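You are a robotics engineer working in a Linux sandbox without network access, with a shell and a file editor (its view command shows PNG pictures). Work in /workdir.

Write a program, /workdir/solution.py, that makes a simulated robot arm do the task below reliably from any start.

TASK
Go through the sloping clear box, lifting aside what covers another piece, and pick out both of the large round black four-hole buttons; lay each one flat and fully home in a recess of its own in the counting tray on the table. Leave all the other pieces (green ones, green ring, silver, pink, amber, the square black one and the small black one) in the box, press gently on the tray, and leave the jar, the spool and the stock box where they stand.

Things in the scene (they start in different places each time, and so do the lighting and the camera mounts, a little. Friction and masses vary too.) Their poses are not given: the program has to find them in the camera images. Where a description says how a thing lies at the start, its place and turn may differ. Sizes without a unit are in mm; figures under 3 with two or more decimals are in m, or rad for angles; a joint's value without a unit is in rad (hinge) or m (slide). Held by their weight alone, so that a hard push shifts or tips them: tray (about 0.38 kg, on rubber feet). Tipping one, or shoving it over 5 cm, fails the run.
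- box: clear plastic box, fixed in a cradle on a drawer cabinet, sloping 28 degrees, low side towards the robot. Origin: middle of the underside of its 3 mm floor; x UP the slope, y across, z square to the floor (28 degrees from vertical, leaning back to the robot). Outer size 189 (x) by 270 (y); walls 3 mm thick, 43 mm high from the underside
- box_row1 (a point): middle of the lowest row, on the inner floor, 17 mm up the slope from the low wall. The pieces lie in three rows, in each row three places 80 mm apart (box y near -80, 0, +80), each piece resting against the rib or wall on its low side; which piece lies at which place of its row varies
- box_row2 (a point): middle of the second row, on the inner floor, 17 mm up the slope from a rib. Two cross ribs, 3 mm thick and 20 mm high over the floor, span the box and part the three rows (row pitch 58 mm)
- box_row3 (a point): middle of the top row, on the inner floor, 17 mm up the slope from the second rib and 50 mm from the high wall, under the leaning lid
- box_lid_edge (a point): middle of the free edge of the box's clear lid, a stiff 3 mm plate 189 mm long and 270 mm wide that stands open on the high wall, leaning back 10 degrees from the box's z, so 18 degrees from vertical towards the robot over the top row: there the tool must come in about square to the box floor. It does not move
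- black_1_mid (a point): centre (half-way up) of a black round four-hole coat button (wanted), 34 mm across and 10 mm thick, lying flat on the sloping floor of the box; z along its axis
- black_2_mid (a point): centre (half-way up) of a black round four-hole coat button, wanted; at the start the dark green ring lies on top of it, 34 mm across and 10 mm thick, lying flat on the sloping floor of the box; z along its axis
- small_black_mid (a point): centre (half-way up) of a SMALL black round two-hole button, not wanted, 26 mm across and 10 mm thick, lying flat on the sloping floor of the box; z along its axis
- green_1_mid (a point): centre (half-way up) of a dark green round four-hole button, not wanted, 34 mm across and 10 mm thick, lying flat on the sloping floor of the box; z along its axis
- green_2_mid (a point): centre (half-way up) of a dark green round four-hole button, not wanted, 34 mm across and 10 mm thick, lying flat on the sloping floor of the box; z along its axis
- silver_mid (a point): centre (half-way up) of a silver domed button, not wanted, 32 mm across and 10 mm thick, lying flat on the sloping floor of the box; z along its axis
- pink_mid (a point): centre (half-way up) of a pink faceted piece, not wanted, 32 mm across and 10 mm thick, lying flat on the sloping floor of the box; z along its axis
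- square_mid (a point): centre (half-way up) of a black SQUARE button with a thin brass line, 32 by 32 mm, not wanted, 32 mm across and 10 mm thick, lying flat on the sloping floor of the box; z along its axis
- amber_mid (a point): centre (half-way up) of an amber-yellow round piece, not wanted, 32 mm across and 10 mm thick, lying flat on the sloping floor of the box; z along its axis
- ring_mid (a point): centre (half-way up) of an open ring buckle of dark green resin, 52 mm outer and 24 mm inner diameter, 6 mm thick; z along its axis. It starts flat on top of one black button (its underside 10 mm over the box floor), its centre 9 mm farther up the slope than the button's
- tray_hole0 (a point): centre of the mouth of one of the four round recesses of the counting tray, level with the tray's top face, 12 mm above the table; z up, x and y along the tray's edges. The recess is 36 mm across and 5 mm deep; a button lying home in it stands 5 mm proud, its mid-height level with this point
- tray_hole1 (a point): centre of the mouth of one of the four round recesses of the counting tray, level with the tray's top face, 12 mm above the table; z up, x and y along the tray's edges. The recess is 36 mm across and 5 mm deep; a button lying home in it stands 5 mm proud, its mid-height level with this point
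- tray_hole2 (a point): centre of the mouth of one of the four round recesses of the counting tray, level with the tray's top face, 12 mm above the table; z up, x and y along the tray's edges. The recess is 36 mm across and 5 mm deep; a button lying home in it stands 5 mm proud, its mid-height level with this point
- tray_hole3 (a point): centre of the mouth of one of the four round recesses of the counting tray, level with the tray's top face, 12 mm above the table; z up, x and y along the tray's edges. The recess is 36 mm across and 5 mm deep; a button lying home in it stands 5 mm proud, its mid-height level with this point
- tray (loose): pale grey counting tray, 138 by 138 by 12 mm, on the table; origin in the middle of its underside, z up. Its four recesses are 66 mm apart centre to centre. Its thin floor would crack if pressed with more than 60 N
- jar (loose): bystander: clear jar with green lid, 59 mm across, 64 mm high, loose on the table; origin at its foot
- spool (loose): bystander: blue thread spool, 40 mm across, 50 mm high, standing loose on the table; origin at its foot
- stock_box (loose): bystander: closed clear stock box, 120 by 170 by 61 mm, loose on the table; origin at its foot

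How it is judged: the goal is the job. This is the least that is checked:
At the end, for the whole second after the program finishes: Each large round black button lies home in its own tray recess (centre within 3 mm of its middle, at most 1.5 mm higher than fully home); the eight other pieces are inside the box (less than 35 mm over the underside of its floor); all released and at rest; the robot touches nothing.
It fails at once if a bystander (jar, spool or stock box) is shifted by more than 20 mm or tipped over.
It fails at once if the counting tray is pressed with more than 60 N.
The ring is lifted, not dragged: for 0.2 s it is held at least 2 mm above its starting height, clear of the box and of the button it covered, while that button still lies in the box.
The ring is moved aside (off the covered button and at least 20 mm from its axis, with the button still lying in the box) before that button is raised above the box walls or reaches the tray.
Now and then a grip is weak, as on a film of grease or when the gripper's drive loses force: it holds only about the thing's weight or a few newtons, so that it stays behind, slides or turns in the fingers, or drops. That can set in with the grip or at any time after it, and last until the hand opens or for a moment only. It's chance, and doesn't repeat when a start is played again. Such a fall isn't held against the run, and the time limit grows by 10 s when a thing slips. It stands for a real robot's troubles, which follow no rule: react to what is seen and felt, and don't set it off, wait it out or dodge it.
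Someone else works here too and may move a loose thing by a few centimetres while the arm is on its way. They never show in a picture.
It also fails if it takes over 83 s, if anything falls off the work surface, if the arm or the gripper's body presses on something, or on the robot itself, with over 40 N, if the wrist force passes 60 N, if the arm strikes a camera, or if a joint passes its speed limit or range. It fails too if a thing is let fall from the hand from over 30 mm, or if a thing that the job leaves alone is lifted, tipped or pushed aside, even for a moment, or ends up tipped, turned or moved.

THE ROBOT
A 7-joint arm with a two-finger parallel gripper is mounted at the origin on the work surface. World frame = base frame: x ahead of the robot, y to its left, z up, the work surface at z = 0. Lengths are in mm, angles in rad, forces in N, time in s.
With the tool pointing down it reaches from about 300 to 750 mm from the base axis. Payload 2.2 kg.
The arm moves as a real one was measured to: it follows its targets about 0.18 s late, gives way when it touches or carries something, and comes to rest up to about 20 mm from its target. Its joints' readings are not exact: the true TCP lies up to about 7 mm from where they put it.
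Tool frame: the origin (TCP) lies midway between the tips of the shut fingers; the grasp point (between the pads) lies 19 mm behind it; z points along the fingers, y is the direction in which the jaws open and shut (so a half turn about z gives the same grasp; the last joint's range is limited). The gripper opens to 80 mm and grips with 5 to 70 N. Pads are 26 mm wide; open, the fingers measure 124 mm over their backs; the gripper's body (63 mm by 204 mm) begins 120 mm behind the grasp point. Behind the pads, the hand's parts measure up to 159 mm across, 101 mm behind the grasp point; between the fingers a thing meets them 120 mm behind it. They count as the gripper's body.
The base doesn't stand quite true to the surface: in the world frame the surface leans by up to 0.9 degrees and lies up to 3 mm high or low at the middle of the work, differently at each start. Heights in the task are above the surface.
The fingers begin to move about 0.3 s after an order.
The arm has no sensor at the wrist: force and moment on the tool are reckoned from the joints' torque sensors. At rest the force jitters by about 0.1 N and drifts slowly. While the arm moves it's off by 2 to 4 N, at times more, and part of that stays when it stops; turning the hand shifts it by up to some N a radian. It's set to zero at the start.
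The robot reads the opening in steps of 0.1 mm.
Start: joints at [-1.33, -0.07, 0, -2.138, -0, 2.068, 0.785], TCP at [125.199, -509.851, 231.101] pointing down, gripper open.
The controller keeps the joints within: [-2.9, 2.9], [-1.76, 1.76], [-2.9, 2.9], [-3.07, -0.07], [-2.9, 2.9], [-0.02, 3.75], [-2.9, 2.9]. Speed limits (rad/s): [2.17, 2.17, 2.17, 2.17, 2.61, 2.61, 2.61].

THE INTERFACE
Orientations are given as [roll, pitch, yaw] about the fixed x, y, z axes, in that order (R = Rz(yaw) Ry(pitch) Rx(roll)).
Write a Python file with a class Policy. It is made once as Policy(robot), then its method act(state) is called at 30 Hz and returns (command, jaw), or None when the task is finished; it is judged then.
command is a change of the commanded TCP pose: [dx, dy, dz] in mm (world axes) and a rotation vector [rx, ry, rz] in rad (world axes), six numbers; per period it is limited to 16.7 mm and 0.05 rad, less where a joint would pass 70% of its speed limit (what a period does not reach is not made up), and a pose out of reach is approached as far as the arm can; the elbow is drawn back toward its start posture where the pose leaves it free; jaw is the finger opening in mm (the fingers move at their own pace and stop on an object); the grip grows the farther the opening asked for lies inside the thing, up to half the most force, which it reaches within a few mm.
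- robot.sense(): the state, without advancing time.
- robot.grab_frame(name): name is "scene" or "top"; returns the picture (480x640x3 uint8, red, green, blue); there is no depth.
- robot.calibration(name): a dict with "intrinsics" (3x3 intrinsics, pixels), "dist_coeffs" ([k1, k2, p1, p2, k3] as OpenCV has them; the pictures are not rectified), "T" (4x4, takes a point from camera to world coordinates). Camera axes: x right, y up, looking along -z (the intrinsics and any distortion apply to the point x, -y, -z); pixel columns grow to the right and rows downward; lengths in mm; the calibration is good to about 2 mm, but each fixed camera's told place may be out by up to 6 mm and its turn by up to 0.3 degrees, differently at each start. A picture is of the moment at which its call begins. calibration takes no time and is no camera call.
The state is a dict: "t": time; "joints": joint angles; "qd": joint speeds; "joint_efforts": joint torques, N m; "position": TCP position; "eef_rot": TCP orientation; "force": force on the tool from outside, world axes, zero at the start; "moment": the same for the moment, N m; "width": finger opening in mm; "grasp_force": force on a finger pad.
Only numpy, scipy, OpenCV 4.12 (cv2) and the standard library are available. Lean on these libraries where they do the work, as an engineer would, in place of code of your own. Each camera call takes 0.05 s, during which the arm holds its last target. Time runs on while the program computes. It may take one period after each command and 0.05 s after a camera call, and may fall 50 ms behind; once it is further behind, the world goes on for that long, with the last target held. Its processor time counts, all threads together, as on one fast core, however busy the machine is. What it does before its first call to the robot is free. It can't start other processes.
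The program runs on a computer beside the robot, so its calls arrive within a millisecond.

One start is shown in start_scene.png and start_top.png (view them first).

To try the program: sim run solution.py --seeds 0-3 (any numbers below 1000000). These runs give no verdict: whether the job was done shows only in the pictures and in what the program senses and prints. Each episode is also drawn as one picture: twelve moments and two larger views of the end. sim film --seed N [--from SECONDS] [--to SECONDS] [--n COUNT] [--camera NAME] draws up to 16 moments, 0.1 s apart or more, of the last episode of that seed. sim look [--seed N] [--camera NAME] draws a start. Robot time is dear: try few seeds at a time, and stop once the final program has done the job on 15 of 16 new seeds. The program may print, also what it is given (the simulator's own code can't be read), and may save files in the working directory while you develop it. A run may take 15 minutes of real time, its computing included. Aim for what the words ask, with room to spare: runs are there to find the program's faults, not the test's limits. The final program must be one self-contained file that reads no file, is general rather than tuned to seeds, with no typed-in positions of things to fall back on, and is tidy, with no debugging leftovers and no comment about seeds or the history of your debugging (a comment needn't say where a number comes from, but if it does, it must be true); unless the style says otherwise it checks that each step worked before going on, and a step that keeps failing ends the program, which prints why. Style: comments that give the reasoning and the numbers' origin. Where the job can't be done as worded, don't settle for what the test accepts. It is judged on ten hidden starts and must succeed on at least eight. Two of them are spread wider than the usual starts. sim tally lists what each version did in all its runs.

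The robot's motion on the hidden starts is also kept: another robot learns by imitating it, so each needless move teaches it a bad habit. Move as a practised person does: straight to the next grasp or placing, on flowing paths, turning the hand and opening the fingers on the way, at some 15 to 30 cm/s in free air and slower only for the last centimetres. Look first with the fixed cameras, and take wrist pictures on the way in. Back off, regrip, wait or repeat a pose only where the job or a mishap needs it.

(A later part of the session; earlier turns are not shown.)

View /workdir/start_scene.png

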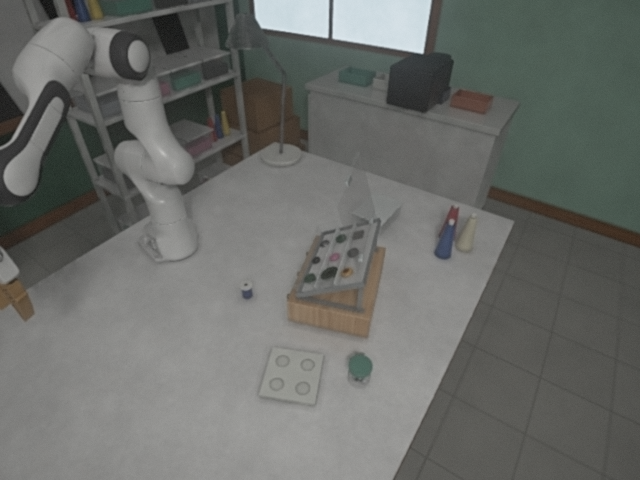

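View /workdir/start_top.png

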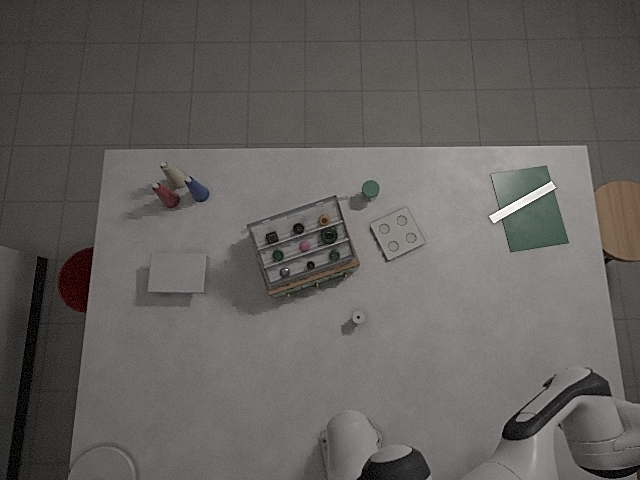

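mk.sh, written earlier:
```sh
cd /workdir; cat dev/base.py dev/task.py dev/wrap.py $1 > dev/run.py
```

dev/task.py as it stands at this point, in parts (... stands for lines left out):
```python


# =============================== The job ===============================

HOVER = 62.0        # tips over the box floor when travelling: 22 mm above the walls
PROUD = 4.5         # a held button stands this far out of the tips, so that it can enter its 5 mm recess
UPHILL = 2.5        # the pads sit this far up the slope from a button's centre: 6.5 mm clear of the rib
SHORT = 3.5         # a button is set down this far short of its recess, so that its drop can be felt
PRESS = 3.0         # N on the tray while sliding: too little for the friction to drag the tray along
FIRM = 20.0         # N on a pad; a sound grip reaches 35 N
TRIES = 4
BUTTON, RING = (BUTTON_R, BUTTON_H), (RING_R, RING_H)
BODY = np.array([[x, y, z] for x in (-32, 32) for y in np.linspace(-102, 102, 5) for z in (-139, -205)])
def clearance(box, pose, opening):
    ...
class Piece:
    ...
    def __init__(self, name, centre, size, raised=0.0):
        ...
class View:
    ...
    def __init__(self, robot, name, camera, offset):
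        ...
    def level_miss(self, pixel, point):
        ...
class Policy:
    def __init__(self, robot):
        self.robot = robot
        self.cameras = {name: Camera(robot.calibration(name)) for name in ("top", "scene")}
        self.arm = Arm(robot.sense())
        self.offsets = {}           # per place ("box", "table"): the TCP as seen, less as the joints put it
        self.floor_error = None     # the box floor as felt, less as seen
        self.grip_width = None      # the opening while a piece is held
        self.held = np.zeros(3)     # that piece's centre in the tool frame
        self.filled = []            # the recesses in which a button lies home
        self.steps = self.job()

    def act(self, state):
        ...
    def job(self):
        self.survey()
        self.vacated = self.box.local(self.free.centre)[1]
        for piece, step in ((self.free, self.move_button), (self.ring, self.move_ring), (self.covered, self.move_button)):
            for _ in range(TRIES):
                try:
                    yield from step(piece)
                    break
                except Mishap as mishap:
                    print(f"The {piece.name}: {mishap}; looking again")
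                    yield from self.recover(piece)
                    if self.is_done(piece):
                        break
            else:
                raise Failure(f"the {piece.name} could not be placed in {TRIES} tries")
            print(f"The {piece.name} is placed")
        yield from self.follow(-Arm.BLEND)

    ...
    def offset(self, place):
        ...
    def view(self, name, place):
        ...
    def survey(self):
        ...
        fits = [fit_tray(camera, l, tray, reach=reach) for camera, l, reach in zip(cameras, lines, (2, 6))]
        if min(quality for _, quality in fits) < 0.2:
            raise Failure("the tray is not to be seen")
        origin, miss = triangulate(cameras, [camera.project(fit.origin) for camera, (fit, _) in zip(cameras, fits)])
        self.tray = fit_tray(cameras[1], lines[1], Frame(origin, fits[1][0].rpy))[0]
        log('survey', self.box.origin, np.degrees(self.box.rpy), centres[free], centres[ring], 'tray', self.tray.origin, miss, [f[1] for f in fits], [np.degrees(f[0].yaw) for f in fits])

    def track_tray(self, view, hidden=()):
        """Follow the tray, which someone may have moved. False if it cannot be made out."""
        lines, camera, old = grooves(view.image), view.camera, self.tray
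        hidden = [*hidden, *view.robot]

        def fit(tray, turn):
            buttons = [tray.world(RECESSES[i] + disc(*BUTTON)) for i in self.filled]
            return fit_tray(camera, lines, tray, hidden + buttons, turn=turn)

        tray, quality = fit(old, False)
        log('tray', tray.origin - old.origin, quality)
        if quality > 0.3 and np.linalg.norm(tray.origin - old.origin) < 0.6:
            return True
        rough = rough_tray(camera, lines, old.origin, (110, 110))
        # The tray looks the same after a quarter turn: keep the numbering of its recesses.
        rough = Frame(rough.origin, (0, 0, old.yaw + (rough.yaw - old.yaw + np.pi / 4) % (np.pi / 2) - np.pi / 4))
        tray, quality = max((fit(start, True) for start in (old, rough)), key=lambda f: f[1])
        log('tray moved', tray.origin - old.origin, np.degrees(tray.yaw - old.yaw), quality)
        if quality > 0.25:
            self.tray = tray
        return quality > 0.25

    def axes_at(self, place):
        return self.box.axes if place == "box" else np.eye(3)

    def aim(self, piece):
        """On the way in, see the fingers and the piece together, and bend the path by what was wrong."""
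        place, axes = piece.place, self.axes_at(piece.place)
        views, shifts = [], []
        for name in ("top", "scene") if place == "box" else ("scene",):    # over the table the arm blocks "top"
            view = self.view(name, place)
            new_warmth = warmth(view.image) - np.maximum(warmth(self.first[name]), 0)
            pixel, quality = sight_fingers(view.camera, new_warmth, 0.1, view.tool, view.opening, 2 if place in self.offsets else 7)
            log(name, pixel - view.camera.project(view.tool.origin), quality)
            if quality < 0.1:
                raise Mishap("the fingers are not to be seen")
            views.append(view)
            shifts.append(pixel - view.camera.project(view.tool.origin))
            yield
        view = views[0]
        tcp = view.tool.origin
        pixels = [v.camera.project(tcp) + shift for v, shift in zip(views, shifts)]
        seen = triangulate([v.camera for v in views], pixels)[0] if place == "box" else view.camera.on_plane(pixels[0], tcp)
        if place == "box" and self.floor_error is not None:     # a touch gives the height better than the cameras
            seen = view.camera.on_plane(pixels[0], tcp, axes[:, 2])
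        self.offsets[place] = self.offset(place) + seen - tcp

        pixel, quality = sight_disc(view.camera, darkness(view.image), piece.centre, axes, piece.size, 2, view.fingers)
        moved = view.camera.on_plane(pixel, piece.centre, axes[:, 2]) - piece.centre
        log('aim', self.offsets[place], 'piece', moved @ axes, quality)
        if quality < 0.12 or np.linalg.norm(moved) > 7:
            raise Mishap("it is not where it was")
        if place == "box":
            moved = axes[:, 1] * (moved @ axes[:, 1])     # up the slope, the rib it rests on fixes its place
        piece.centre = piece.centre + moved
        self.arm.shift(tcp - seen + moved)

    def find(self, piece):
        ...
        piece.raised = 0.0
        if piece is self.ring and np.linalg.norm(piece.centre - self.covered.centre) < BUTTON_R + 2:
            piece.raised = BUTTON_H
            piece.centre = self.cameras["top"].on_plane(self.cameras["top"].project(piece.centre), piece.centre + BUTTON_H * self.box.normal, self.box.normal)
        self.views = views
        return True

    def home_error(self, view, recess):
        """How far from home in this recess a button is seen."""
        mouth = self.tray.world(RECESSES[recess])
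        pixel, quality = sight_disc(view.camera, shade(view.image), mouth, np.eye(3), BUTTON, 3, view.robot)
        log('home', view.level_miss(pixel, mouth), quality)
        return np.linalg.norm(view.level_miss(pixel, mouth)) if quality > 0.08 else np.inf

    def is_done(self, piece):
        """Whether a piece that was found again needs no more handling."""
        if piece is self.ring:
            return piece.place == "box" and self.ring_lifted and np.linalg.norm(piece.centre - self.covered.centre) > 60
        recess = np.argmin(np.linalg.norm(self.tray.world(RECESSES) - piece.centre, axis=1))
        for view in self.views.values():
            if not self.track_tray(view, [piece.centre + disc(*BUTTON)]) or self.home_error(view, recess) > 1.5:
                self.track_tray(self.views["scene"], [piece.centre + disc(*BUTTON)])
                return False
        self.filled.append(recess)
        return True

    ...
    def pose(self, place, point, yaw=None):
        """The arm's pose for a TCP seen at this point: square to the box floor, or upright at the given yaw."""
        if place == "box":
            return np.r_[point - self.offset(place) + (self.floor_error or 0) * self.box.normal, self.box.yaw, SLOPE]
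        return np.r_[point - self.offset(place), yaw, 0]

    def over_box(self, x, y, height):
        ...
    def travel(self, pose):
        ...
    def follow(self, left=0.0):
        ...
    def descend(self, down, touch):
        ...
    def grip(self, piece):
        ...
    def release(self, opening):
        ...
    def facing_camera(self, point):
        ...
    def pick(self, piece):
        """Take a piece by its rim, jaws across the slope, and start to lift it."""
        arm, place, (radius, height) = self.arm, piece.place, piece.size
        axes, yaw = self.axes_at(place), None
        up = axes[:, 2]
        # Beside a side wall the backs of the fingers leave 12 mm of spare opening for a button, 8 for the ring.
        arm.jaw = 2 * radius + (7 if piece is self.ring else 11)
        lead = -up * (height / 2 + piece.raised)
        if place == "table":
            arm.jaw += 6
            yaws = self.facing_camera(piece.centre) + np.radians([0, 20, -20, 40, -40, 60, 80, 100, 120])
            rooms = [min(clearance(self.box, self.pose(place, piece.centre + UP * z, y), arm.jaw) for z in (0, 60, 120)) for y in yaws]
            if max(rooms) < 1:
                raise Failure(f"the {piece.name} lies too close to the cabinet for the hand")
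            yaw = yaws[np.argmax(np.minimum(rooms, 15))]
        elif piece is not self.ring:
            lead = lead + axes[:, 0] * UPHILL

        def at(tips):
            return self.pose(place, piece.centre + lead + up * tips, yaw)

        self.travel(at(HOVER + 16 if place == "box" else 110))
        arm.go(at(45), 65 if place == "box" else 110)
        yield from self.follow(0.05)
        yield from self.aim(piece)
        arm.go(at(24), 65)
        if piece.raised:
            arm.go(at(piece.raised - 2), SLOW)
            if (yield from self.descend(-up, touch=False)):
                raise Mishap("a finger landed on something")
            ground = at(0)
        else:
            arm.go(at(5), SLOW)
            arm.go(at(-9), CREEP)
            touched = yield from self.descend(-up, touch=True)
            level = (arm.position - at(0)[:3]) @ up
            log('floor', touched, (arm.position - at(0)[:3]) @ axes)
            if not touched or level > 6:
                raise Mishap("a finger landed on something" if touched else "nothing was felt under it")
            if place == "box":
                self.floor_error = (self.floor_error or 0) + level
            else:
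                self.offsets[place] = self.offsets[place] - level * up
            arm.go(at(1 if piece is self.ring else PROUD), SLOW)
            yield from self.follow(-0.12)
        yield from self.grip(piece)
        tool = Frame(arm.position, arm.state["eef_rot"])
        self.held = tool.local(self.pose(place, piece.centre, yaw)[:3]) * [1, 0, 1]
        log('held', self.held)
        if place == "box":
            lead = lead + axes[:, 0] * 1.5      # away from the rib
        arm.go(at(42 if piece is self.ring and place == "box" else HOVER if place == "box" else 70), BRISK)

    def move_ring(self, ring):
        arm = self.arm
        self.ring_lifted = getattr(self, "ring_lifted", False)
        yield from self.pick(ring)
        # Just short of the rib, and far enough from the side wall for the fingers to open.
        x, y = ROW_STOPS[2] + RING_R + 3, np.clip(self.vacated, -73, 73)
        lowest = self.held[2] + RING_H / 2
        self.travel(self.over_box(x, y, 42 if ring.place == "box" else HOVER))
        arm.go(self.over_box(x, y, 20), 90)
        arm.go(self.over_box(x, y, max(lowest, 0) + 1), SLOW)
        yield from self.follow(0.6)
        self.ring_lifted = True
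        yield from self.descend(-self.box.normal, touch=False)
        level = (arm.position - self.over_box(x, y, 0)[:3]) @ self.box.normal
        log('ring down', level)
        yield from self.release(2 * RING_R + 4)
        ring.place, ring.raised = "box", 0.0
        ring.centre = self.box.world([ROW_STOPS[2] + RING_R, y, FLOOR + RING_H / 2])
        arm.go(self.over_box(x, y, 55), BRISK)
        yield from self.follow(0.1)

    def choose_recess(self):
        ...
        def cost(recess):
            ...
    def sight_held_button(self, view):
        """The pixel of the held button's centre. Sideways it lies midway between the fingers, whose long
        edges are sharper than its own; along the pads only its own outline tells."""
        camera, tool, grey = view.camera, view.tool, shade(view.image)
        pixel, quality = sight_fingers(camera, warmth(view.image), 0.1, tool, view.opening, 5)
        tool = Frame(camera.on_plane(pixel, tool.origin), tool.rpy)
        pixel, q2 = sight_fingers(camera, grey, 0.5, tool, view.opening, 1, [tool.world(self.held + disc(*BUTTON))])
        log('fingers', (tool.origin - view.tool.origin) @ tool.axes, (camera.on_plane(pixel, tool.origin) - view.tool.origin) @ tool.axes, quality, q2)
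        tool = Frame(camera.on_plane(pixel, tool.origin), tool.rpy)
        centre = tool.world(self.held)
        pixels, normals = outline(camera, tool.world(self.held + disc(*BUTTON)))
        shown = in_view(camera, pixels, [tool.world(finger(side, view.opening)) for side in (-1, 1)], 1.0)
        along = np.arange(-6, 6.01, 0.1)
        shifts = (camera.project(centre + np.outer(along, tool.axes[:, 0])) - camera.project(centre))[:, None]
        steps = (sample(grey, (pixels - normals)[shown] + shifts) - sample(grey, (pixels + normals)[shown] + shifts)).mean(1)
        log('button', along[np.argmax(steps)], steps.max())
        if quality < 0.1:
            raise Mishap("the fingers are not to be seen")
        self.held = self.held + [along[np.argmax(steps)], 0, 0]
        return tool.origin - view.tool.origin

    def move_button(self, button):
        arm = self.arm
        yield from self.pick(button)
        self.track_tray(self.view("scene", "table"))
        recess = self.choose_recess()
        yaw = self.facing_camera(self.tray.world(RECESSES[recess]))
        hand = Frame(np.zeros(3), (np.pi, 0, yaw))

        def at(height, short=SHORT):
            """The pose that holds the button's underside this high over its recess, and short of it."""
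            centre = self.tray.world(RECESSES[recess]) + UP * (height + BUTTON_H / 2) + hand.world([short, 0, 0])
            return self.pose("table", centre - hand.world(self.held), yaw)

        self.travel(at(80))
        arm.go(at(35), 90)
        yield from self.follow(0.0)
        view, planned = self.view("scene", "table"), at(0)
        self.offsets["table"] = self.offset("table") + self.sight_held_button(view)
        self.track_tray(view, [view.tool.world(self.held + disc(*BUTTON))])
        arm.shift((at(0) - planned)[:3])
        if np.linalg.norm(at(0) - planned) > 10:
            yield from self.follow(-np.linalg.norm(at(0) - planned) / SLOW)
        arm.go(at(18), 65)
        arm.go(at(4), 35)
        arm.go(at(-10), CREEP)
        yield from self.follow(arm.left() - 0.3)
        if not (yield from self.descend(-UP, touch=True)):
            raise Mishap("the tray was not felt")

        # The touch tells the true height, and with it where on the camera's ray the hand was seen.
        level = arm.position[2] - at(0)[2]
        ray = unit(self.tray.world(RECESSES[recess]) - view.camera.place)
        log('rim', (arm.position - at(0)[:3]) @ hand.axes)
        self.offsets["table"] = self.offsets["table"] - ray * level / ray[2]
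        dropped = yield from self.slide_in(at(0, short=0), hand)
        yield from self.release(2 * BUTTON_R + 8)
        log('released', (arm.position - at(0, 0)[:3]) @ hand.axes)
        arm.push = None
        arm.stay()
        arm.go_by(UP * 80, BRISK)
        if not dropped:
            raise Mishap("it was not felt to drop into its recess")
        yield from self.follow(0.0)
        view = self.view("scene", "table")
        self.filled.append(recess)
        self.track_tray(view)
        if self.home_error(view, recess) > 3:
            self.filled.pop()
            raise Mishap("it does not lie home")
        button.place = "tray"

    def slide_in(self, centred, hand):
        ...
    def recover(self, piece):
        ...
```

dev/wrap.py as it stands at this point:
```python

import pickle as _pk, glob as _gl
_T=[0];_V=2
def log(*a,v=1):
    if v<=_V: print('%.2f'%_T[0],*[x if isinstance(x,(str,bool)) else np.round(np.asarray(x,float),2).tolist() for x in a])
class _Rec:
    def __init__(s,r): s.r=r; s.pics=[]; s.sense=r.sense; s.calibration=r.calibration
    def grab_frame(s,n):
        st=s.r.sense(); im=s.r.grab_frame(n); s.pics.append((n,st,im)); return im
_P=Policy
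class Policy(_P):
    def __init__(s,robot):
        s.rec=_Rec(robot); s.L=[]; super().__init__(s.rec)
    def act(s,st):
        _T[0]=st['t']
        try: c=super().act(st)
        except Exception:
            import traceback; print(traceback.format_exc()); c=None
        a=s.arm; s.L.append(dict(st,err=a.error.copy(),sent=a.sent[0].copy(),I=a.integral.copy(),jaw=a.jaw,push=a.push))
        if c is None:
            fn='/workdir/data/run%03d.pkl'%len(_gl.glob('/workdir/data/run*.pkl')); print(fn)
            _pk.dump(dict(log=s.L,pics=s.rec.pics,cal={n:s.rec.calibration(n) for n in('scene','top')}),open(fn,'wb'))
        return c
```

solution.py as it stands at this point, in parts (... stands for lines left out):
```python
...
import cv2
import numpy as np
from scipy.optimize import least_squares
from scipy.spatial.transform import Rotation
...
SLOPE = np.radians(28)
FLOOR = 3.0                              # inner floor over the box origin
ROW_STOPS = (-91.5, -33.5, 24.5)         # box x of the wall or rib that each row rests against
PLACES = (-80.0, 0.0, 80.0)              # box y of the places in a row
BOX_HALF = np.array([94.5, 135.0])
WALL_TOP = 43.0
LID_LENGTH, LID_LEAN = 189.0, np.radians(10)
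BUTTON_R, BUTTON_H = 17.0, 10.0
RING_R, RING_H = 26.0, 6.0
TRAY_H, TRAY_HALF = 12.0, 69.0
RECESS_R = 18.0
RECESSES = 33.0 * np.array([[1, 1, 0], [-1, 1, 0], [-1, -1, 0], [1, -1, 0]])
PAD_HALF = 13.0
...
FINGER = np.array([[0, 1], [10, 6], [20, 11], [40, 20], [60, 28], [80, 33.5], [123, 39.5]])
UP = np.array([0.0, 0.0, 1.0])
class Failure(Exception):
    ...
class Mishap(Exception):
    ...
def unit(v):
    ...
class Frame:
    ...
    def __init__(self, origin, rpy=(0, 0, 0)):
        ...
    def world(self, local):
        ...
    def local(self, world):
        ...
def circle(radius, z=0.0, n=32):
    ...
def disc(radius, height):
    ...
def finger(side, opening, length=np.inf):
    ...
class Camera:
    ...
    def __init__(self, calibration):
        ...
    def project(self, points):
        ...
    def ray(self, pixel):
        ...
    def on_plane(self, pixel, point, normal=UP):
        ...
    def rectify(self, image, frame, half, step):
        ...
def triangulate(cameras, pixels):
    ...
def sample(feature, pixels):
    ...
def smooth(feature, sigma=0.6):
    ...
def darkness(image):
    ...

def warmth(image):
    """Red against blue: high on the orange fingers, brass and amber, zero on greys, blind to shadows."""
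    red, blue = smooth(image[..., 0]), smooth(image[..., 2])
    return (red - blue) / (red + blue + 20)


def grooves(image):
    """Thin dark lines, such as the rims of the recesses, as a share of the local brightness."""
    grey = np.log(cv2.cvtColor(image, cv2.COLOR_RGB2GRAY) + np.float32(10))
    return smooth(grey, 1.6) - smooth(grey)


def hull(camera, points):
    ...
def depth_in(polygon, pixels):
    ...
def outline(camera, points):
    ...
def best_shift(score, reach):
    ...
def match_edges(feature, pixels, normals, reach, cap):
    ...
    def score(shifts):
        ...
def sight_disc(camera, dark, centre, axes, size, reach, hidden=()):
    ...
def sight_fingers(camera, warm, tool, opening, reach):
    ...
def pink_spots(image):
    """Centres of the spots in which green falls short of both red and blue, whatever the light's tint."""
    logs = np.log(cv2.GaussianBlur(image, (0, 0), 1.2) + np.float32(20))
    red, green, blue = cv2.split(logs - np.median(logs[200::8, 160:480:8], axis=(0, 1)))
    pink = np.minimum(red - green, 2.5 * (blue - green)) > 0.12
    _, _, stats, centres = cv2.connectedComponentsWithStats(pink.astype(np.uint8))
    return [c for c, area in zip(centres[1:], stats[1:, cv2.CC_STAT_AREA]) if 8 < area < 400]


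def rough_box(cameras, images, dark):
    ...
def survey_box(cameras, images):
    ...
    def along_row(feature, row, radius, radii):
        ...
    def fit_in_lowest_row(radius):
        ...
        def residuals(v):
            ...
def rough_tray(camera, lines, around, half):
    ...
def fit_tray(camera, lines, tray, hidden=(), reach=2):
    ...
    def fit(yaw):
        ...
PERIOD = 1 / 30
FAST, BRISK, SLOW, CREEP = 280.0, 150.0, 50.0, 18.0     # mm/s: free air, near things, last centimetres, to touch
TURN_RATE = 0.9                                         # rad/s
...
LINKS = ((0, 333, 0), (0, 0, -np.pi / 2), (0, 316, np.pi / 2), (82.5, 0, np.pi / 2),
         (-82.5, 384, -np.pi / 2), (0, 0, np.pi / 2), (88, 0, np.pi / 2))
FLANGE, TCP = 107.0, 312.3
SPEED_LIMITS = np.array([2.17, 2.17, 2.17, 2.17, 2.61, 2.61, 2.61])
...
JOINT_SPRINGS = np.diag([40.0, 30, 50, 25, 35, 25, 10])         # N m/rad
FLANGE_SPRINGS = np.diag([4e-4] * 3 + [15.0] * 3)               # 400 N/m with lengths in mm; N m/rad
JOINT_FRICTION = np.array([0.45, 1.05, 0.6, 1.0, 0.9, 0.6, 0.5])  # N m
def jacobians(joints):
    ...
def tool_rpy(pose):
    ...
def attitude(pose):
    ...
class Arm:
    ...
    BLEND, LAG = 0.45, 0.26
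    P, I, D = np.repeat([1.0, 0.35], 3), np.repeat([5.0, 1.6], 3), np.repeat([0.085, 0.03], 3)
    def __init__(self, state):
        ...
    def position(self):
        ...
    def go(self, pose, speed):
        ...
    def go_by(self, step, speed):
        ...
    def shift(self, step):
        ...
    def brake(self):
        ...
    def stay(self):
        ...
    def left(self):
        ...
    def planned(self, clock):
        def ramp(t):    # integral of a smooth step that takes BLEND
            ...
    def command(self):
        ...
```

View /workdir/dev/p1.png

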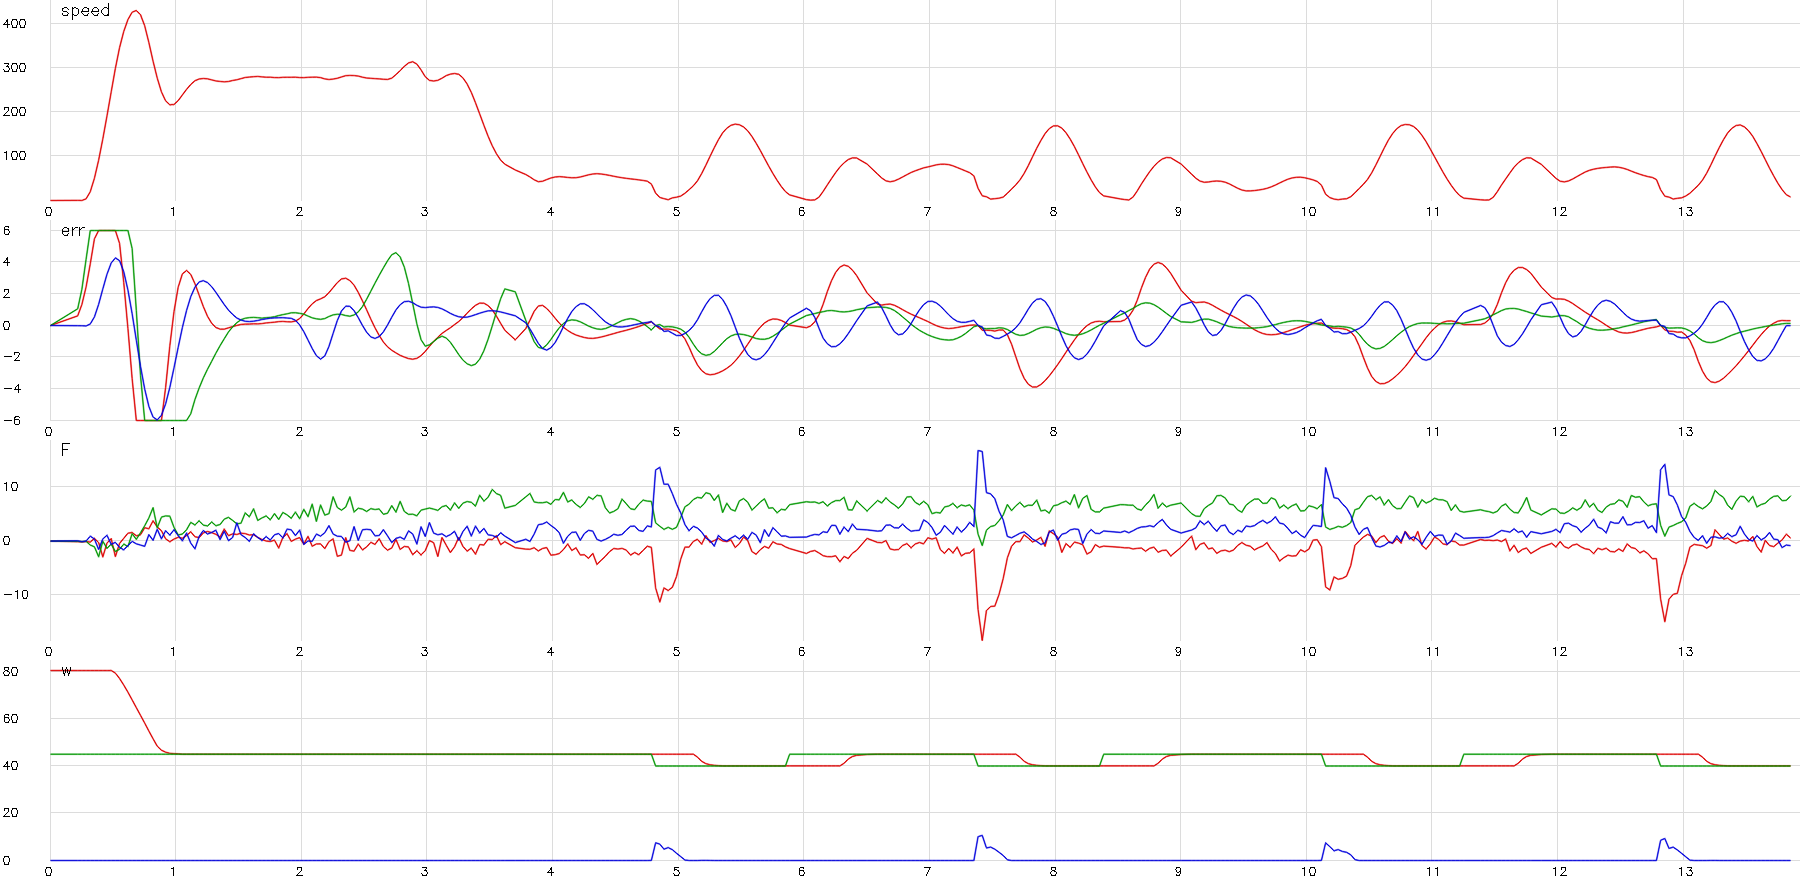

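```bash
cd /workdir/dev; cat > t5.py <<'E'
import pickle,sys
from base import *
out=[]
for run,off,sel in((1,[-11,8,-8],range(2,12)),(2,[-5,3,2.5],range(2,30))):
  d=pickle.load(open('../data/run%03d.pkl'%run,'rb'));cams={n:Camera(d['cal'][n]) for n in('top','scene')};P=d['pics']
  survey_box(list(cams.values()),[P[0][2],P[1][2]]);first={'top':P[0][2],'scene':P[1][2]};k=0
  for n,st,im in P[2:]:
    if st['position'][2]<170 or k>=6 or (run==1 and 5.5<st['t']<6) or(run==1 and 8<st['t']<8.6):continue
    k+=1
    c=cams[n];tool=Frame(st['position']+off,st['eef_rot']);w=warmth(im)-np.maximum(warmth(first[n]),0)
    p,q=sight_fingers(c,w,.1,tool,st['width'],7);s=p-c.project(tool.origin);print(run,n,round(st['t'],1),s.round(2),round(q,2))
    u=c.project(tool.origin).astype(int)-[26,26 if n=='top' else 40];zs=[]
    for z in (cv2.convertScaleAbs(im,alpha=1.4),cv2.cvtColor(cv2.convertScaleAbs(np.clip(w+.1,0,1),alpha=600),cv2.COLOR_GRAY2RGB)):
        z=cv2.resize(z[u[1]:u[1]+53,u[0]:u[0]+53],None,fx=6,fy=6,interpolation=cv2.INTER_CUBIC)
        for j in(-1,1):
            for v in (outline(c,tool.world(finger(j,st['width'])))[0][::2]+s-u+.5)*6-.5: cv2.circle(z,tuple(np.round(v).astype(int)),1,(0,255,0),-1)
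        zs.append(z)
    out.append(np.vstack(zs))
out+=[out[0]*0]*(-len(out)%6)
cv2.imwrite('f.png',np.vstack([np.hstack(out[i:i+6]) for i in range(0,len(out),6)])[...,::-1])
E
python3 t5.py
```

View /workdir/dev/f.png

```text
1 top 3.6 [-0.9   0.45] 0.43
1 scene 3.7 [-0.15  0.45] 0.42
1 top 6.4 [ 0.3  -0.45] 0.43
1 scene 6.5 [-1.5  -1.95] 0.34
1 top 8.9 [-0.05 -0.35] 0.37
1 scene 9.0 [0.25 1.05] 0.34
2 top 3.1 [0.05 0.3 ] 0.42
2 scene 3.1 [-0.1  -0.05] 0.26
2 scene 5.2 [-0.5  -1.15] 0.2
2 top 12.4 [ 0.8 -0.4] 0.47
2 scene 12.5 [ 0.4 -0.1] 0.22
2 top 17.4 [0.  0.2] 0.39
```

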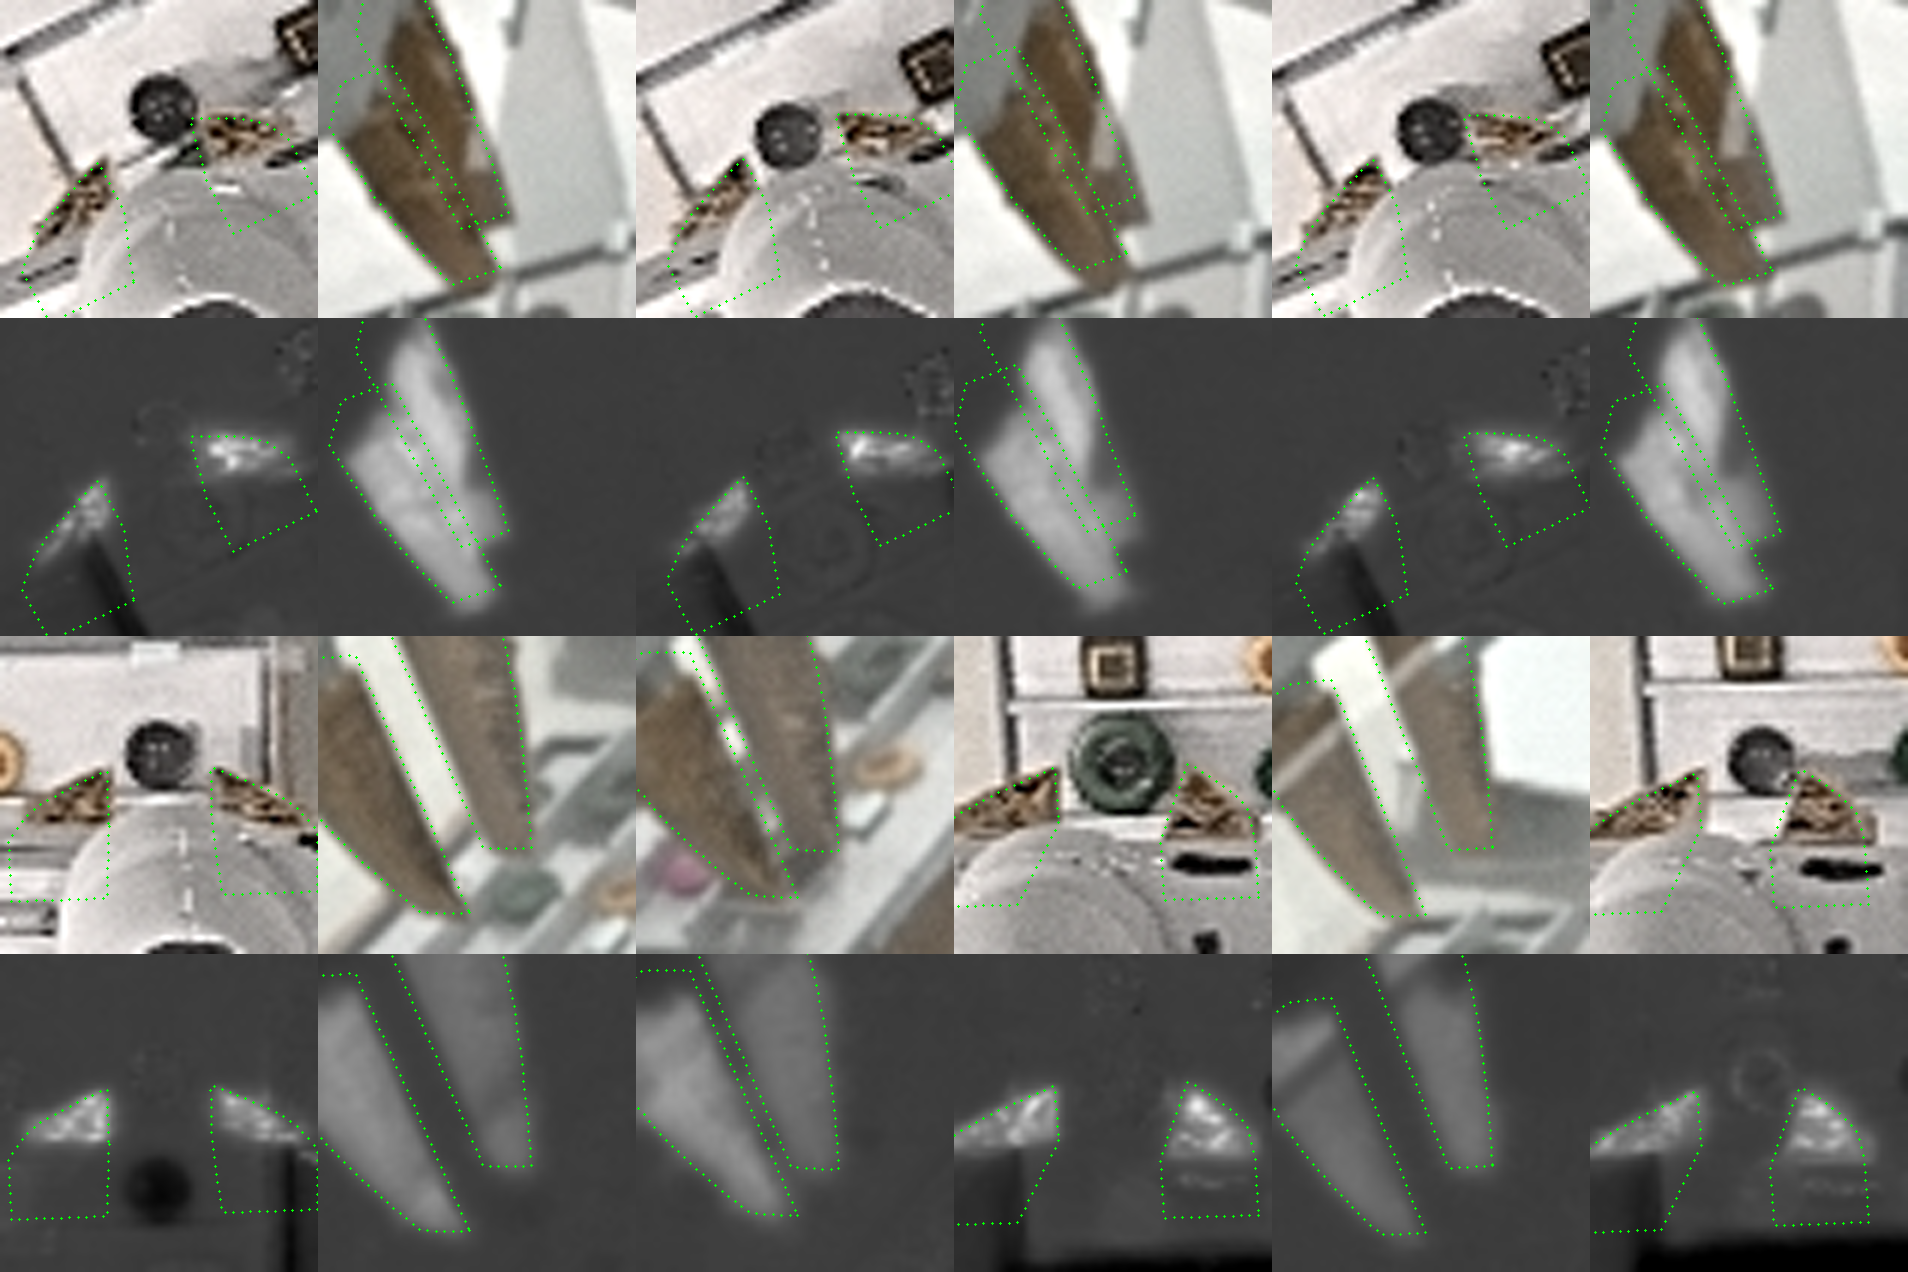

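```bash
cd /workdir/dev; cat > t6.py <<'E'
import pickle,sys
from base import *
def chroma(im):
    f=im.astype(np.float32)/np.median(im[200::8,160:480:8],axis=(0,1)).astype(np.float32);return smooth(f[...,0]-f[...,2])
F={'warm':lambda im,b:(warmth(im)-np.maximum(warmth(b),0),.1),
 'chroma':lambda im,b:(chroma(im)-np.maximum(chroma(b),0),.3),
 'chromaN':lambda im,b:(chroma(im),.3),
 'shade':lambda im,b:(shade(im),1),
 'ratio':lambda im,b:(np.clip(1-shade(im)/shade(b),0,1),1),
 'both':lambda im,b:(np.clip(1-shade(im)/shade(b),0,1)+1.5*chroma(im),1),
 'blue':lambda im,b:(np.clip(1-smooth(im[...,2])/(smooth(b[...,2])+1),0,1),1)}
for run,off in((1,[-11,8,-10]),(2,[-5,3,2.5])):
  d=pickle.load(open('../data/run%03d.pkl'%run,'rb'));cams={n:Camera(d['cal'][n]) for n in('top','scene')};P=d['pics']
  survey_box(list(cams.values()),[P[0][2],P[1][2]]);first={'top':P[0][2],'scene':P[1][2]}
  for name in cams:
   for key,f in F.items():
    o=[]
    for n,st,im in P[2:]:
     if n!=name or st['position'][2]<170 or st['width']<42:continue
     c=cams[n];tool=Frame(st['position']+off,st['eef_rot']);w,cap=f(im,first[n])
     p,q=sight_fingers(c,w,cap,tool,st['width'],7);o.append(np.r_[p-c.project(tool.origin),q])
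    o=np.array(o);print(run,name,'%8s'%key,o[:,0].round(1),o[:,1].round(1),o[:,2].min().round(2))
E
python3 t6.py
```

```text
1 top     warm [-1.1  0.1 -0.3 -0.9] [ 0.4 -0.6 -0.2 -0.1] 0.37
1 top   chroma [-0.5 -0.2 -0.1 -0.4] [-0.8 -1.1 -1.  -1.2] 0.11
1 top  chromaN [-0.6 -0.2  0.1 -0.4] [-0.9 -1.1 -1.  -1.2] 0.11
1 top    shade [-1.2 -0.1  0.2 -1. ] [-0.2 -0.9 -1.2 -0.2] 0.17
1 top    ratio [-1.4  0.  -0.2 -1.1] [ 0.2 -0.9 -1.  -0.2] 0.16
1 top     both [-1.4  0.  -0.1 -1.1] [ 0.2 -0.9 -1.  -0.2] 0.21
1 top     blue [-1.4  0.  -0.1 -1.1] [ 0.2 -0.9 -1.  -0.2] 0.18
1 scene     warm [-0.1 -1.4  0.3 -1.1] [-0.2 -2.3  0.4 -2. ] 0.33
1 scene   chroma [0.2 0.5 0.1 0.4] [1.  0.9 0.9 0.8] 0.12
1 scene  chromaN [0.2 0.5 0.1 0.4] [1.  0.9 0.9 0.8] 0.12
1 scene    shade [1.4 1.5 1.2 1.1] [1.9 1.8 1.4 1.3] 0.24
1 scene    ratio [0.7 0.6 0.9 0.9] [0.8 0.7 1.3 1.2] 0.21
1 scene     both [0.7 0.6 0.9 0.9] [0.8 0.7 1.3 1.2] 0.26
1 scene     blue [1.1 0.9 1.3 1.2] [1.2 0.9 1.7 1.5] 0.23
2 top     warm [0.1 0.8 0. ] [ 0.3 -0.4  0.2] 0.39
2 top   chroma [0.3 1.1 1.2] [-0.5 -1.2 -0.9] 0.15
2 top  chromaN [0.3 1.1 1.2] [-0.5 -1.2 -0.9] 0.15
2 top    shade [-0.2  1.3  1.2] [-0.2 -1.  -0.8] 0.16
2 top    ratio [0.1 1.4 0.7] [-0.2 -0.8 -0.2] 0.17
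2 top     both [0.2 1.3 0.7] [-0.2 -0.8 -0.2] 0.23
2 top     blue [0.1 1.4 0.7] [-0.2 -1.  -0.2] 0.19
2 scene     warm [-0.1  0.4  0.4] [-0.1 -0.1 -0.2] 0.22
2 scene   chroma [0.5 0.9 0.6] [0.7 0.9 0.4] 0.1
2 scene  chromaN [0.5 0.9 0.6] [0.7 0.8 0.4] 0.1
2 scene    shade [0.4 1.  0.6] [0.8 1.2 0.6] 0.15
2 scene    ratio [0.4 0.6 0.6] [0.9 0.3 0.4] 0.14
2 scene     both [0.5 0.7 0.6] [0.9 0.4 0.4] 0.19
2 scene     blue [0.5 0.9 0.8] [0.9 0.7 0.6] 0.16
```

```bash
cd /workdir/dev; python3 - <<'E'
def rep(s,a,b,n=1):
    assert s.count(a)>=1,a
    return s.replace(a,b)
s=open('base.py').read()
a=s.index('def shade');b=s.index('def grooves')
s=s[:a]+'''def white(image):
    """The table's colour: it fills most of the lower middle of either picture."""
    return np.median(image[200::8, 160:480:8], axis=(0, 1)).astype(np.float32)


def shade(image):
    """Minus the brightness, in units of the table's. Linear, so that blur does not move its edges."""
    return -smooth(cv2.cvtColor(image, cv2.COLOR_RGB2GRAY)) / white(image).mean()


def warmth(image):
    """Red less blue: high on the orange fingers, brass and amber, zero on greys and shadows. Linear too."""
    red, _, blue = white(image)
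    return smooth(image[..., 0] / red - image[..., 2] / blue)


'''+s[b:]
s=rep(s,'''    logs = np.log(cv2.GaussianBlur(image, (0, 0), 1.2) + np.float32(20))
    red, green, blue = cv2.split(logs - np.median(logs[200::8, 160:480:8], axis=(0, 1)))
''','''    red, green, blue = cv2.split(np.log((smooth(image, 1.2) + 20) / (white(image) + 20)))
''')
open('base.py','w').write(s)
s=open('task.py').read()
s=rep(s,'''        self.arm = Arm(robot.sense())
''','''        self.arm = Arm(robot.sense())
        self.ring_lifted = False
''')
s=rep(s,'''        self.ring_lifted = getattr(self, "ring_lifted", False)
''','')
s=rep(s,'''        self.survey()
''','''        self.survey()
        yield   # the survey took time: start the path from the present
''')
a=s.index('    def track_tray');b=s.index('    def axes_at')
s=s[:a]+'''    def sight_tray(self, view, hidden=()):
        """The tray's frame in this picture, for someone may have moved it; None if it cannot be made out."""
        lines, camera, old = grooves(view.image), view.camera, self.tray
        hidden = [*hidden, *view.robot]

        def fit(tray, turn):
            buttons = [tray.world(RECESSES[i] + disc(*BUTTON)) for i in self.filled]
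            return fit_tray(camera, lines, tray, hidden + buttons, turn=turn)

        tray, quality = fit(old, False)
        log('tray', tray.origin - old.origin, quality, v=2)
        if quality > 0.3 and np.linalg.norm(tray.origin - old.origin) < 0.6:
            return old
        rough = rough_tray(camera, lines, old.origin, (110, 110))
        # The tray looks the same after a quarter turn: keep the numbering of its recesses.
        rough = Frame(rough.origin, (0, 0, old.yaw + (rough.yaw - old.yaw + np.pi / 4) % (np.pi / 2) - np.pi / 4))
        tray, quality = max((fit(start, True) for start in (old, rough)), key=lambda f: f[1])
        log('tray moved', tray.origin - old.origin, np.degrees(tray.yaw - old.yaw), quality)
        return tray if quality > 0.25 else None

    def track_tray(self, view, hidden=()):
        self.tray = self.sight_tray(view, hidden) or self.tray

'''+s[b:]
s=rep(s,"new_warmth, 0.1, view.tool, view.opening, 2 if place in self.offsets else 7)","new_warmth, 0.2, view.tool, view.opening, 2 if place in self.offsets else 8)")
s=rep(s,"            if quality < 0.1:\n","            if quality < 0.07:\n")
s=rep(s,"        if quality < 0.1:\n","        if quality < 0.07:\n")
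s=rep(s,"warmth(view.image), 0.1, tool","warmth(view.image), 0.2, tool")
s=rep(s,'''view.robot)
        log('home', view.level_miss(pixel, mouth), quality)''','''view.robot)
        log('home', view.level_miss(pixel, mouth), quality)''')
s=rep(s,'''    def home_error(self, view, recess):
        """How far from home in this recess a button is seen."""
        mouth = self.tray.world(RECESSES[recess])''','''    def home_error(self, view, tray, recess):
        """How far from home in this recess a button is seen."""
        mouth = tray.world(RECESSES[recess])''')
s=rep(s,'''        for view in self.views.values():
            if not self.track_tray(view, [piece.centre + disc(*BUTTON)]) or self.home_error(view, recess) > 1.5:
                self.track_tray(self.views["scene"], [piece.centre + disc(*BUTTON)])
                return False''','''        if np.linalg.norm(self.tray.world(RECESSES[recess]) - piece.centre) > 15:
            return False
        for view in self.views.values():
            tray = self.sight_tray(view, [piece.centre + disc(*BUTTON)])
            if tray is None or self.home_error(view, tray, recess) > 1.5:
                return False''')
s=rep(s,"self.home_error(view, recess) > 3","self.home_error(view, self.tray, recess) > 3")
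s=rep(s,'''        self.travel(at(HOVER + 16 if place == "box" else 110))
        arm.go(at(45), 65 if place == "box" else 110)
''','''        # The wrist hides the fingertips from the top camera unless the hand leans some 15 degrees off its ray.
        lean = np.zeros(5)
        if place == "box":
            ray = unit(piece.centre - self.cameras["top"].place)
            lean[4] = np.clip(np.radians(15) + np.arcsin(ray @ axes[:, 0]), 0, 0.15)
        self.travel(at(HOVER + 16 if place == "box" else 110) + lean)
        arm.go(at(45) + lean * 0.8, 65 if place == "box" else 110)
''')
s=rep(s,'''            yield from self.follow(-0.12)
''','''            # The fingers take 0.45 s to close, so the order can be given as soon as the hand rises.
            while piece is not self.ring and arm.left() > -1 and (arm.position - at(1.5)[:3]) @ up < 0:
                yield
''')
s=rep(s,'''        if place == "box":
            lead = lead + axes[:, 0] * 1.5      # away from the rib
''','')
s=rep(s,"level > 6:","level > 7:")
s=rep(s,"UPHILL = 2.5        # the pads sit this far up the slope from a button's centre: 6.5 mm clear of the rib","UPHILL = 2.0        # the pads come down this far up the slope from a button's centre: 6 mm clear of the rib")
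open('task.py','w').write(s)
s=open('wrap.py').read()
s=rep(s,"sent=a.sent[0].copy(),","sent=a.sent[0].copy(),cR=a.sent[1].as_rotvec(),")
s=rep(s,"_V=2","_V=1")
s=rep(s,"        if c is None:\n","        if c is None:\n            for n in('top','scene'): s.rec.grab_frame(n)\n")
open('wrap.py','w').write(s)
E
sh mk.sh; cd ..; sim run dev/run.py --seeds 1-4
```

```text
seed 1: ran (41.86 s, 0.14 s of it while the program computed)
  peaks (forces smoothed over 0.04 s; joint_speed as a share of its limit): {'wrist_N': 11.04, 'joint_speed': 0.49}
  printed:
    0.00 survey [597.63, 174.54, 132.81] [-0.05, -28.22, 23.97] [41.5, 80.59, 8.0] [-7.5, 81.98, 16.0] tray [473.12, -176.43, -5.43] 1.07 [0.6, 0.59] [85.31, 85.21]
    3.83 top [-2.25, 3.9] 0.21
    3.91 scene [-1.9, 1.3] 0.23
    3.99 aim [-9.08, 8.0, -12.74] piece [0.0, -0.0, 0.0] 0.51
    5.12 floor True [-0.53, 0.6, 4.84]
    6.19 grip 29.64 35.36
    6.19 held [-2.65, 0.0, -0.73]
    9.38 fingers [1.77, 0.69, 0.01] [2.66, 0.69, 0.01] 0.17 0.63
    9.38 button 1.5 0.57
    10.49 rim [0.15, -0.03, -3.16]
    15.89 released [0.15, -0.79, -0.07]
    The free button: it was not felt to drop into its recess; looking again
    18.36 tray moved [-0.89, 0.98, 0.0] 0.06 0.57
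    18.36 find [444.68, -137.52, -0.43, 0.57] [218.62, 268.83, -12.43, 0.26] [444.53, -141.61, -0.43, 0.35]
    18.36 tray moved [2.36, 0.82, 0.0] -0.15 0.68
    18.36 home [0.53, 0.79, 0.0] 0.31
    18.36 tray moved [0.89, -0.98, 0.0] 0.12 0.57
    18.36 home [-1.42, 1.78, -0.0] 0.3
    20.14 scene [0.1, -0.05] 0.18
    20.23 aim [-9.29, 7.68, -15.9] piece [-0.32, -4.03, 0.0] 0.34
    21.32 floor True [0.05, 0.6, 5.23]
    22.73 grip 19.96 0.21
    The free button: the fingers did not close on it; looking again
    25.49 find [445.34, -137.57, -0.43, 0.58] [217.94, 268.58, -12.43, 0.26] [444.53, -141.61, -0.43, 0.35]
    25.49 tray moved [2.37, 0.97, 0.0] -0.17 0.69
    25.49 home [1.01, 0.59, 0.0] 0.32
    25.49 tray moved [0.89, -0.98, 0.0] 0.16 0.57
    25.49 home [-1.3, 1.86, 0.0] 0.3
    27.29 scene [-0.3, -1.4] 0.19
    27.38 aim [-13.28, 10.86, -21.13] piece [-0.91, -3.8, 0.0] 0.34
    28.74 floor True [0.22, 0.1, -0.13]
    30.18 grip 19.96 0.2
    The free button: the fingers did not close on it; looking again
    32.94 find [445.24, -137.38, -0.43, 0.57] [217.8, 269.06, -12.43, 0.25] [444.99, -141.08, -0.43, 0.34]
    32.94 tray moved [2.62, 0.96, 0.0] -0.15 0.71
    32.94 home [0.85, 0.6, 0.0] 0.32
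    32.94 tray moved [1.22, -0.75, 0.0] -0.06 0.56
    32.94 home [-1.19, 2.15, 0.0] 0.3
    34.74 scene [0.15, 0.1] 0.19
    34.83 aim [-12.71, 10.83, -21.0] piece [-0.09, -3.45, 0.0] 0.34
    36.16 floor True [-0.07, 0.15, 0.28]
    37.59 grip 19.96 0.32
    The free button: the fingers did not close on it; looking again
    40.36 find [444.85, -137.37, -0.43, 0.57] [217.94, 268.58, -12.43, 0.26] [444.99, -141.08, -0.43, 0.34]
    40.36 tray moved [2.53, 0.97, 0.0] -0.05 0.71
    40.36 home [0.69, 0.78, 0.0] 0.32
    40.36 tray moved [1.22, -0.75, 0.0] -0.12 0.56
    40.36 home [-1.3, 2.07, 0.0] 0.3
    Stopped: the free button could not be placed in 4 tries
    /workdir/data/run005.pkl
seed 2: ran (30.51 s, 0.14 s of it while the program computed)
  peaks (forces smoothed over 0.04 s; joint_speed as a share of its limit): {'wrist_N': 8.68, 'joint_speed': 0.4}; upsets: ['tray was moved 19 mm at 7.7 s']
  printed:
    0.00 survey [587.26, 110.97, 152.19] [0.08, -28.15, 1.98] [41.5, 0.28, 8.0] [-7.5, 80.08, 16.0] tray [530.28, -220.13, 13.93] 2.58 [0.61, 0.39] [66.73, 67.38]
    3.44 top [-0.05, 0.0] 0.33
    3.52 scene [0.2, -1.05] 0.16
    3.61 aim [-0.33, 0.36, 3.06] piece [-0.97, 0.74, 0.0] 0.5
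    4.84 floor True [-0.01, -0.91, 1.88]
    5.91 grip 29.52 35.09
    5.91 held [-2.57, 0.0, -0.67]
    8.49 fingers [-4.21, -5.51, -0.05] [-3.47, -5.25, -0.04] 0.17 0.47
    8.49 button 2.8 0.45
    8.49 tray moved [16.83, -9.59, 0.0] 0.02 0.41
    10.18 rim [-0.24, -0.39, 0.15]
    12.34 drop [-3.57, 1.03, 1.75]
    12.71 released [-5.93, 2.21, 3.43]
    13.24 tray moved [-2.87, 2.09, 0.0] 0.24 0.38
    13.24 home [-2.43, 0.75, 0.0] 0.19
    The free button is placed
    15.62 top [0.3, -0.25] 0.29
    15.71 scene [0.1, -0.4] 0.18
    15.79 aim [0.23, -0.58, 3.35] piece [0.35, 0.24, 0.0] 0.36
    17.16 grip 48.52 35.0
    17.16 held [-0.07, 0.0, -4.91]
    18.62 ring down 5.73
    The ring is placed
    20.23 top [-0.35, 0.25] 0.32
    20.31 scene [-0.2, -0.95] 0.17
    20.39 aim [-0.32, 0.5, 3.07] piece [-0.88, 1.5, -0.0] 0.54
    21.66 floor True [0.67, -2.23, 1.03]
    22.69 grip 29.52 33.54
    22.69 held [-2.53, 0.0, -0.59]
    25.41 fingers [-0.24, -0.94, -0.01] [0.66, -0.85, -0.0] 0.17 0.55
    25.41 button 2.1 0.48
    26.69 rim [-0.24, -1.39, 0.48]
    27.62 drop [-1.74, 0.38, 1.87]
    27.99 released [-1.64, 0.36, 4.28]
    28.56 tray moved [-0.96, -0.3, 0.0] 1.42 0.43
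    28.56 home [-1.13, 2.11, 0.0] 0.19
    The covered button is placed
    /workdir/data/run004.pkl
seed 3: ran (1.5 s)
  peaks (forces smoothed over 0.04 s; joint_speed as a share of its limit): {'wrist_N': 0.06, 'joint_speed': 0.0}
  printed:
    Stopped: the box and its pieces are not to be seen
    /workdir/data/run003.pkl
seed 4: ran (41.9 s, 0.08 s of it while the program computed)
  peaks (forces smoothed over 0.04 s; joint_speed as a share of its limit): {'wrist_N': 8.0, 'joint_speed': 0.35}
  printed:
    0.00 survey [622.02, 133.45, 150.77] [0.04, -27.98, 1.85] [41.5, -78.86, 8.0] [-7.5, 79.04, 16.0] tray [570.53, -248.61, 11.88] 0.77 [0.67, 0.49] [72.89, 73.08]
    3.38 top [-0.95, 2.95] 0.21
    3.47 scene [-1.85, -1.55] 0.16
    3.55 aim [-7.99, 2.44, -1.1] piece [0.76, 0.04, -0.0] 0.55
    4.82 floor True [-0.36, -0.3, 1.4]
    5.88 grip 29.52 33.57
    5.88 held [-2.37, 0.0, -0.55]
    8.13 fingers [-0.78, -3.15, -0.03] [-0.28, -3.3, -0.03] 0.15 0.63
    8.13 button 1.4 0.5
    9.38 rim [-0.43, -0.68, -0.78]
    15.05 released [1.1, -1.99, -0.03]
    The free button: it was not felt to drop into its recess; looking again
    17.65 tray moved [-1.55, 1.15, 0.0] -0.21 0.43
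    17.65 find [548.74, -204.89, 16.88, 0.54] [256.49, 217.61, 4.88, 0.27] [218.74, 269.05, 4.88, 0.27]
    17.65 tray moved [0.77, 0.87, -0.0] 0.26 0.6
    17.65 home [1.73, -0.58, 0.0] 0.32
    19.58 scene [-0.05, 0.0] 0.16
    19.67 aim [-6.75, 5.49, -1.88] piece [1.15, -2.03, 0.0] 0.26
    20.77 floor True [0.0, 0.16, 5.02]
    22.17 grip 20.09 1.02
    The free button: the fingers did not close on it; looking again
    25.07 tray moved [1.99, 1.83, 0.0] -0.74 0.43
    25.07 find [551.49, -201.74, 16.88, 0.55] [218.13, 268.49, 4.88, 0.27] [255.76, 218.81, 4.88, 0.26]
    25.07 tray moved [0.58, 1.2, -0.0] -0.02 0.59
    25.07 home [1.84, 0.09, 0.0] 0.32
    26.97 scene [-0.05, -1.15] 0.17
    27.05 aim [-9.1, 7.86, -6.89] piece [1.13, -2.59, 0.0] 0.25
    28.38 floor True [0.22, 0.22, 0.28]
    29.78 grip 19.96 0.35
    The free button: the fingers did not close on it; looking again
    32.68 find [551.49, -201.74, 16.88, 0.56] [219.61, 267.88, 4.88, 0.29] [255.76, 218.81, 4.88, 0.27]
    32.68 tray moved [0.59, 1.03, -0.0] -0.06 0.61
    32.68 home [1.81, 0.42, 0.0] 0.33
    34.62 scene [0.05, 0.1] 0.18
    34.70 aim [-8.81, 7.72, -7.18] piece [1.34, -2.44, 0.0] 0.25
    36.07 floor True [0.11, 0.24, -0.07]
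    37.50 grip 20.09 0.84
    The free button: the fingers did not close on it; looking again
    40.40 tray moved [1.9, 2.74, 0.0] -0.95 0.43
    40.40 find [554.14, -199.25, 16.88, 0.57] [219.65, 267.41, 4.88, 0.26] [254.73, 235.96, 4.88, 0.26]
    40.40 tray moved [0.94, 0.88, -0.0] 0.1 0.59
    40.40 home [1.82, 0.25, 0.0] 0.33
    Stopped: the free button could not be placed in 4 tries
    /workdir/data/run006.pkl
seed 1 drawn, picture: /workdir/pics/film_16_1.png
seed 2 drawn, picture: /workdir/pics/film_16_2.png
seed 4 drawn, picture: /workdir/pics/film_16_4.png
4 run
```

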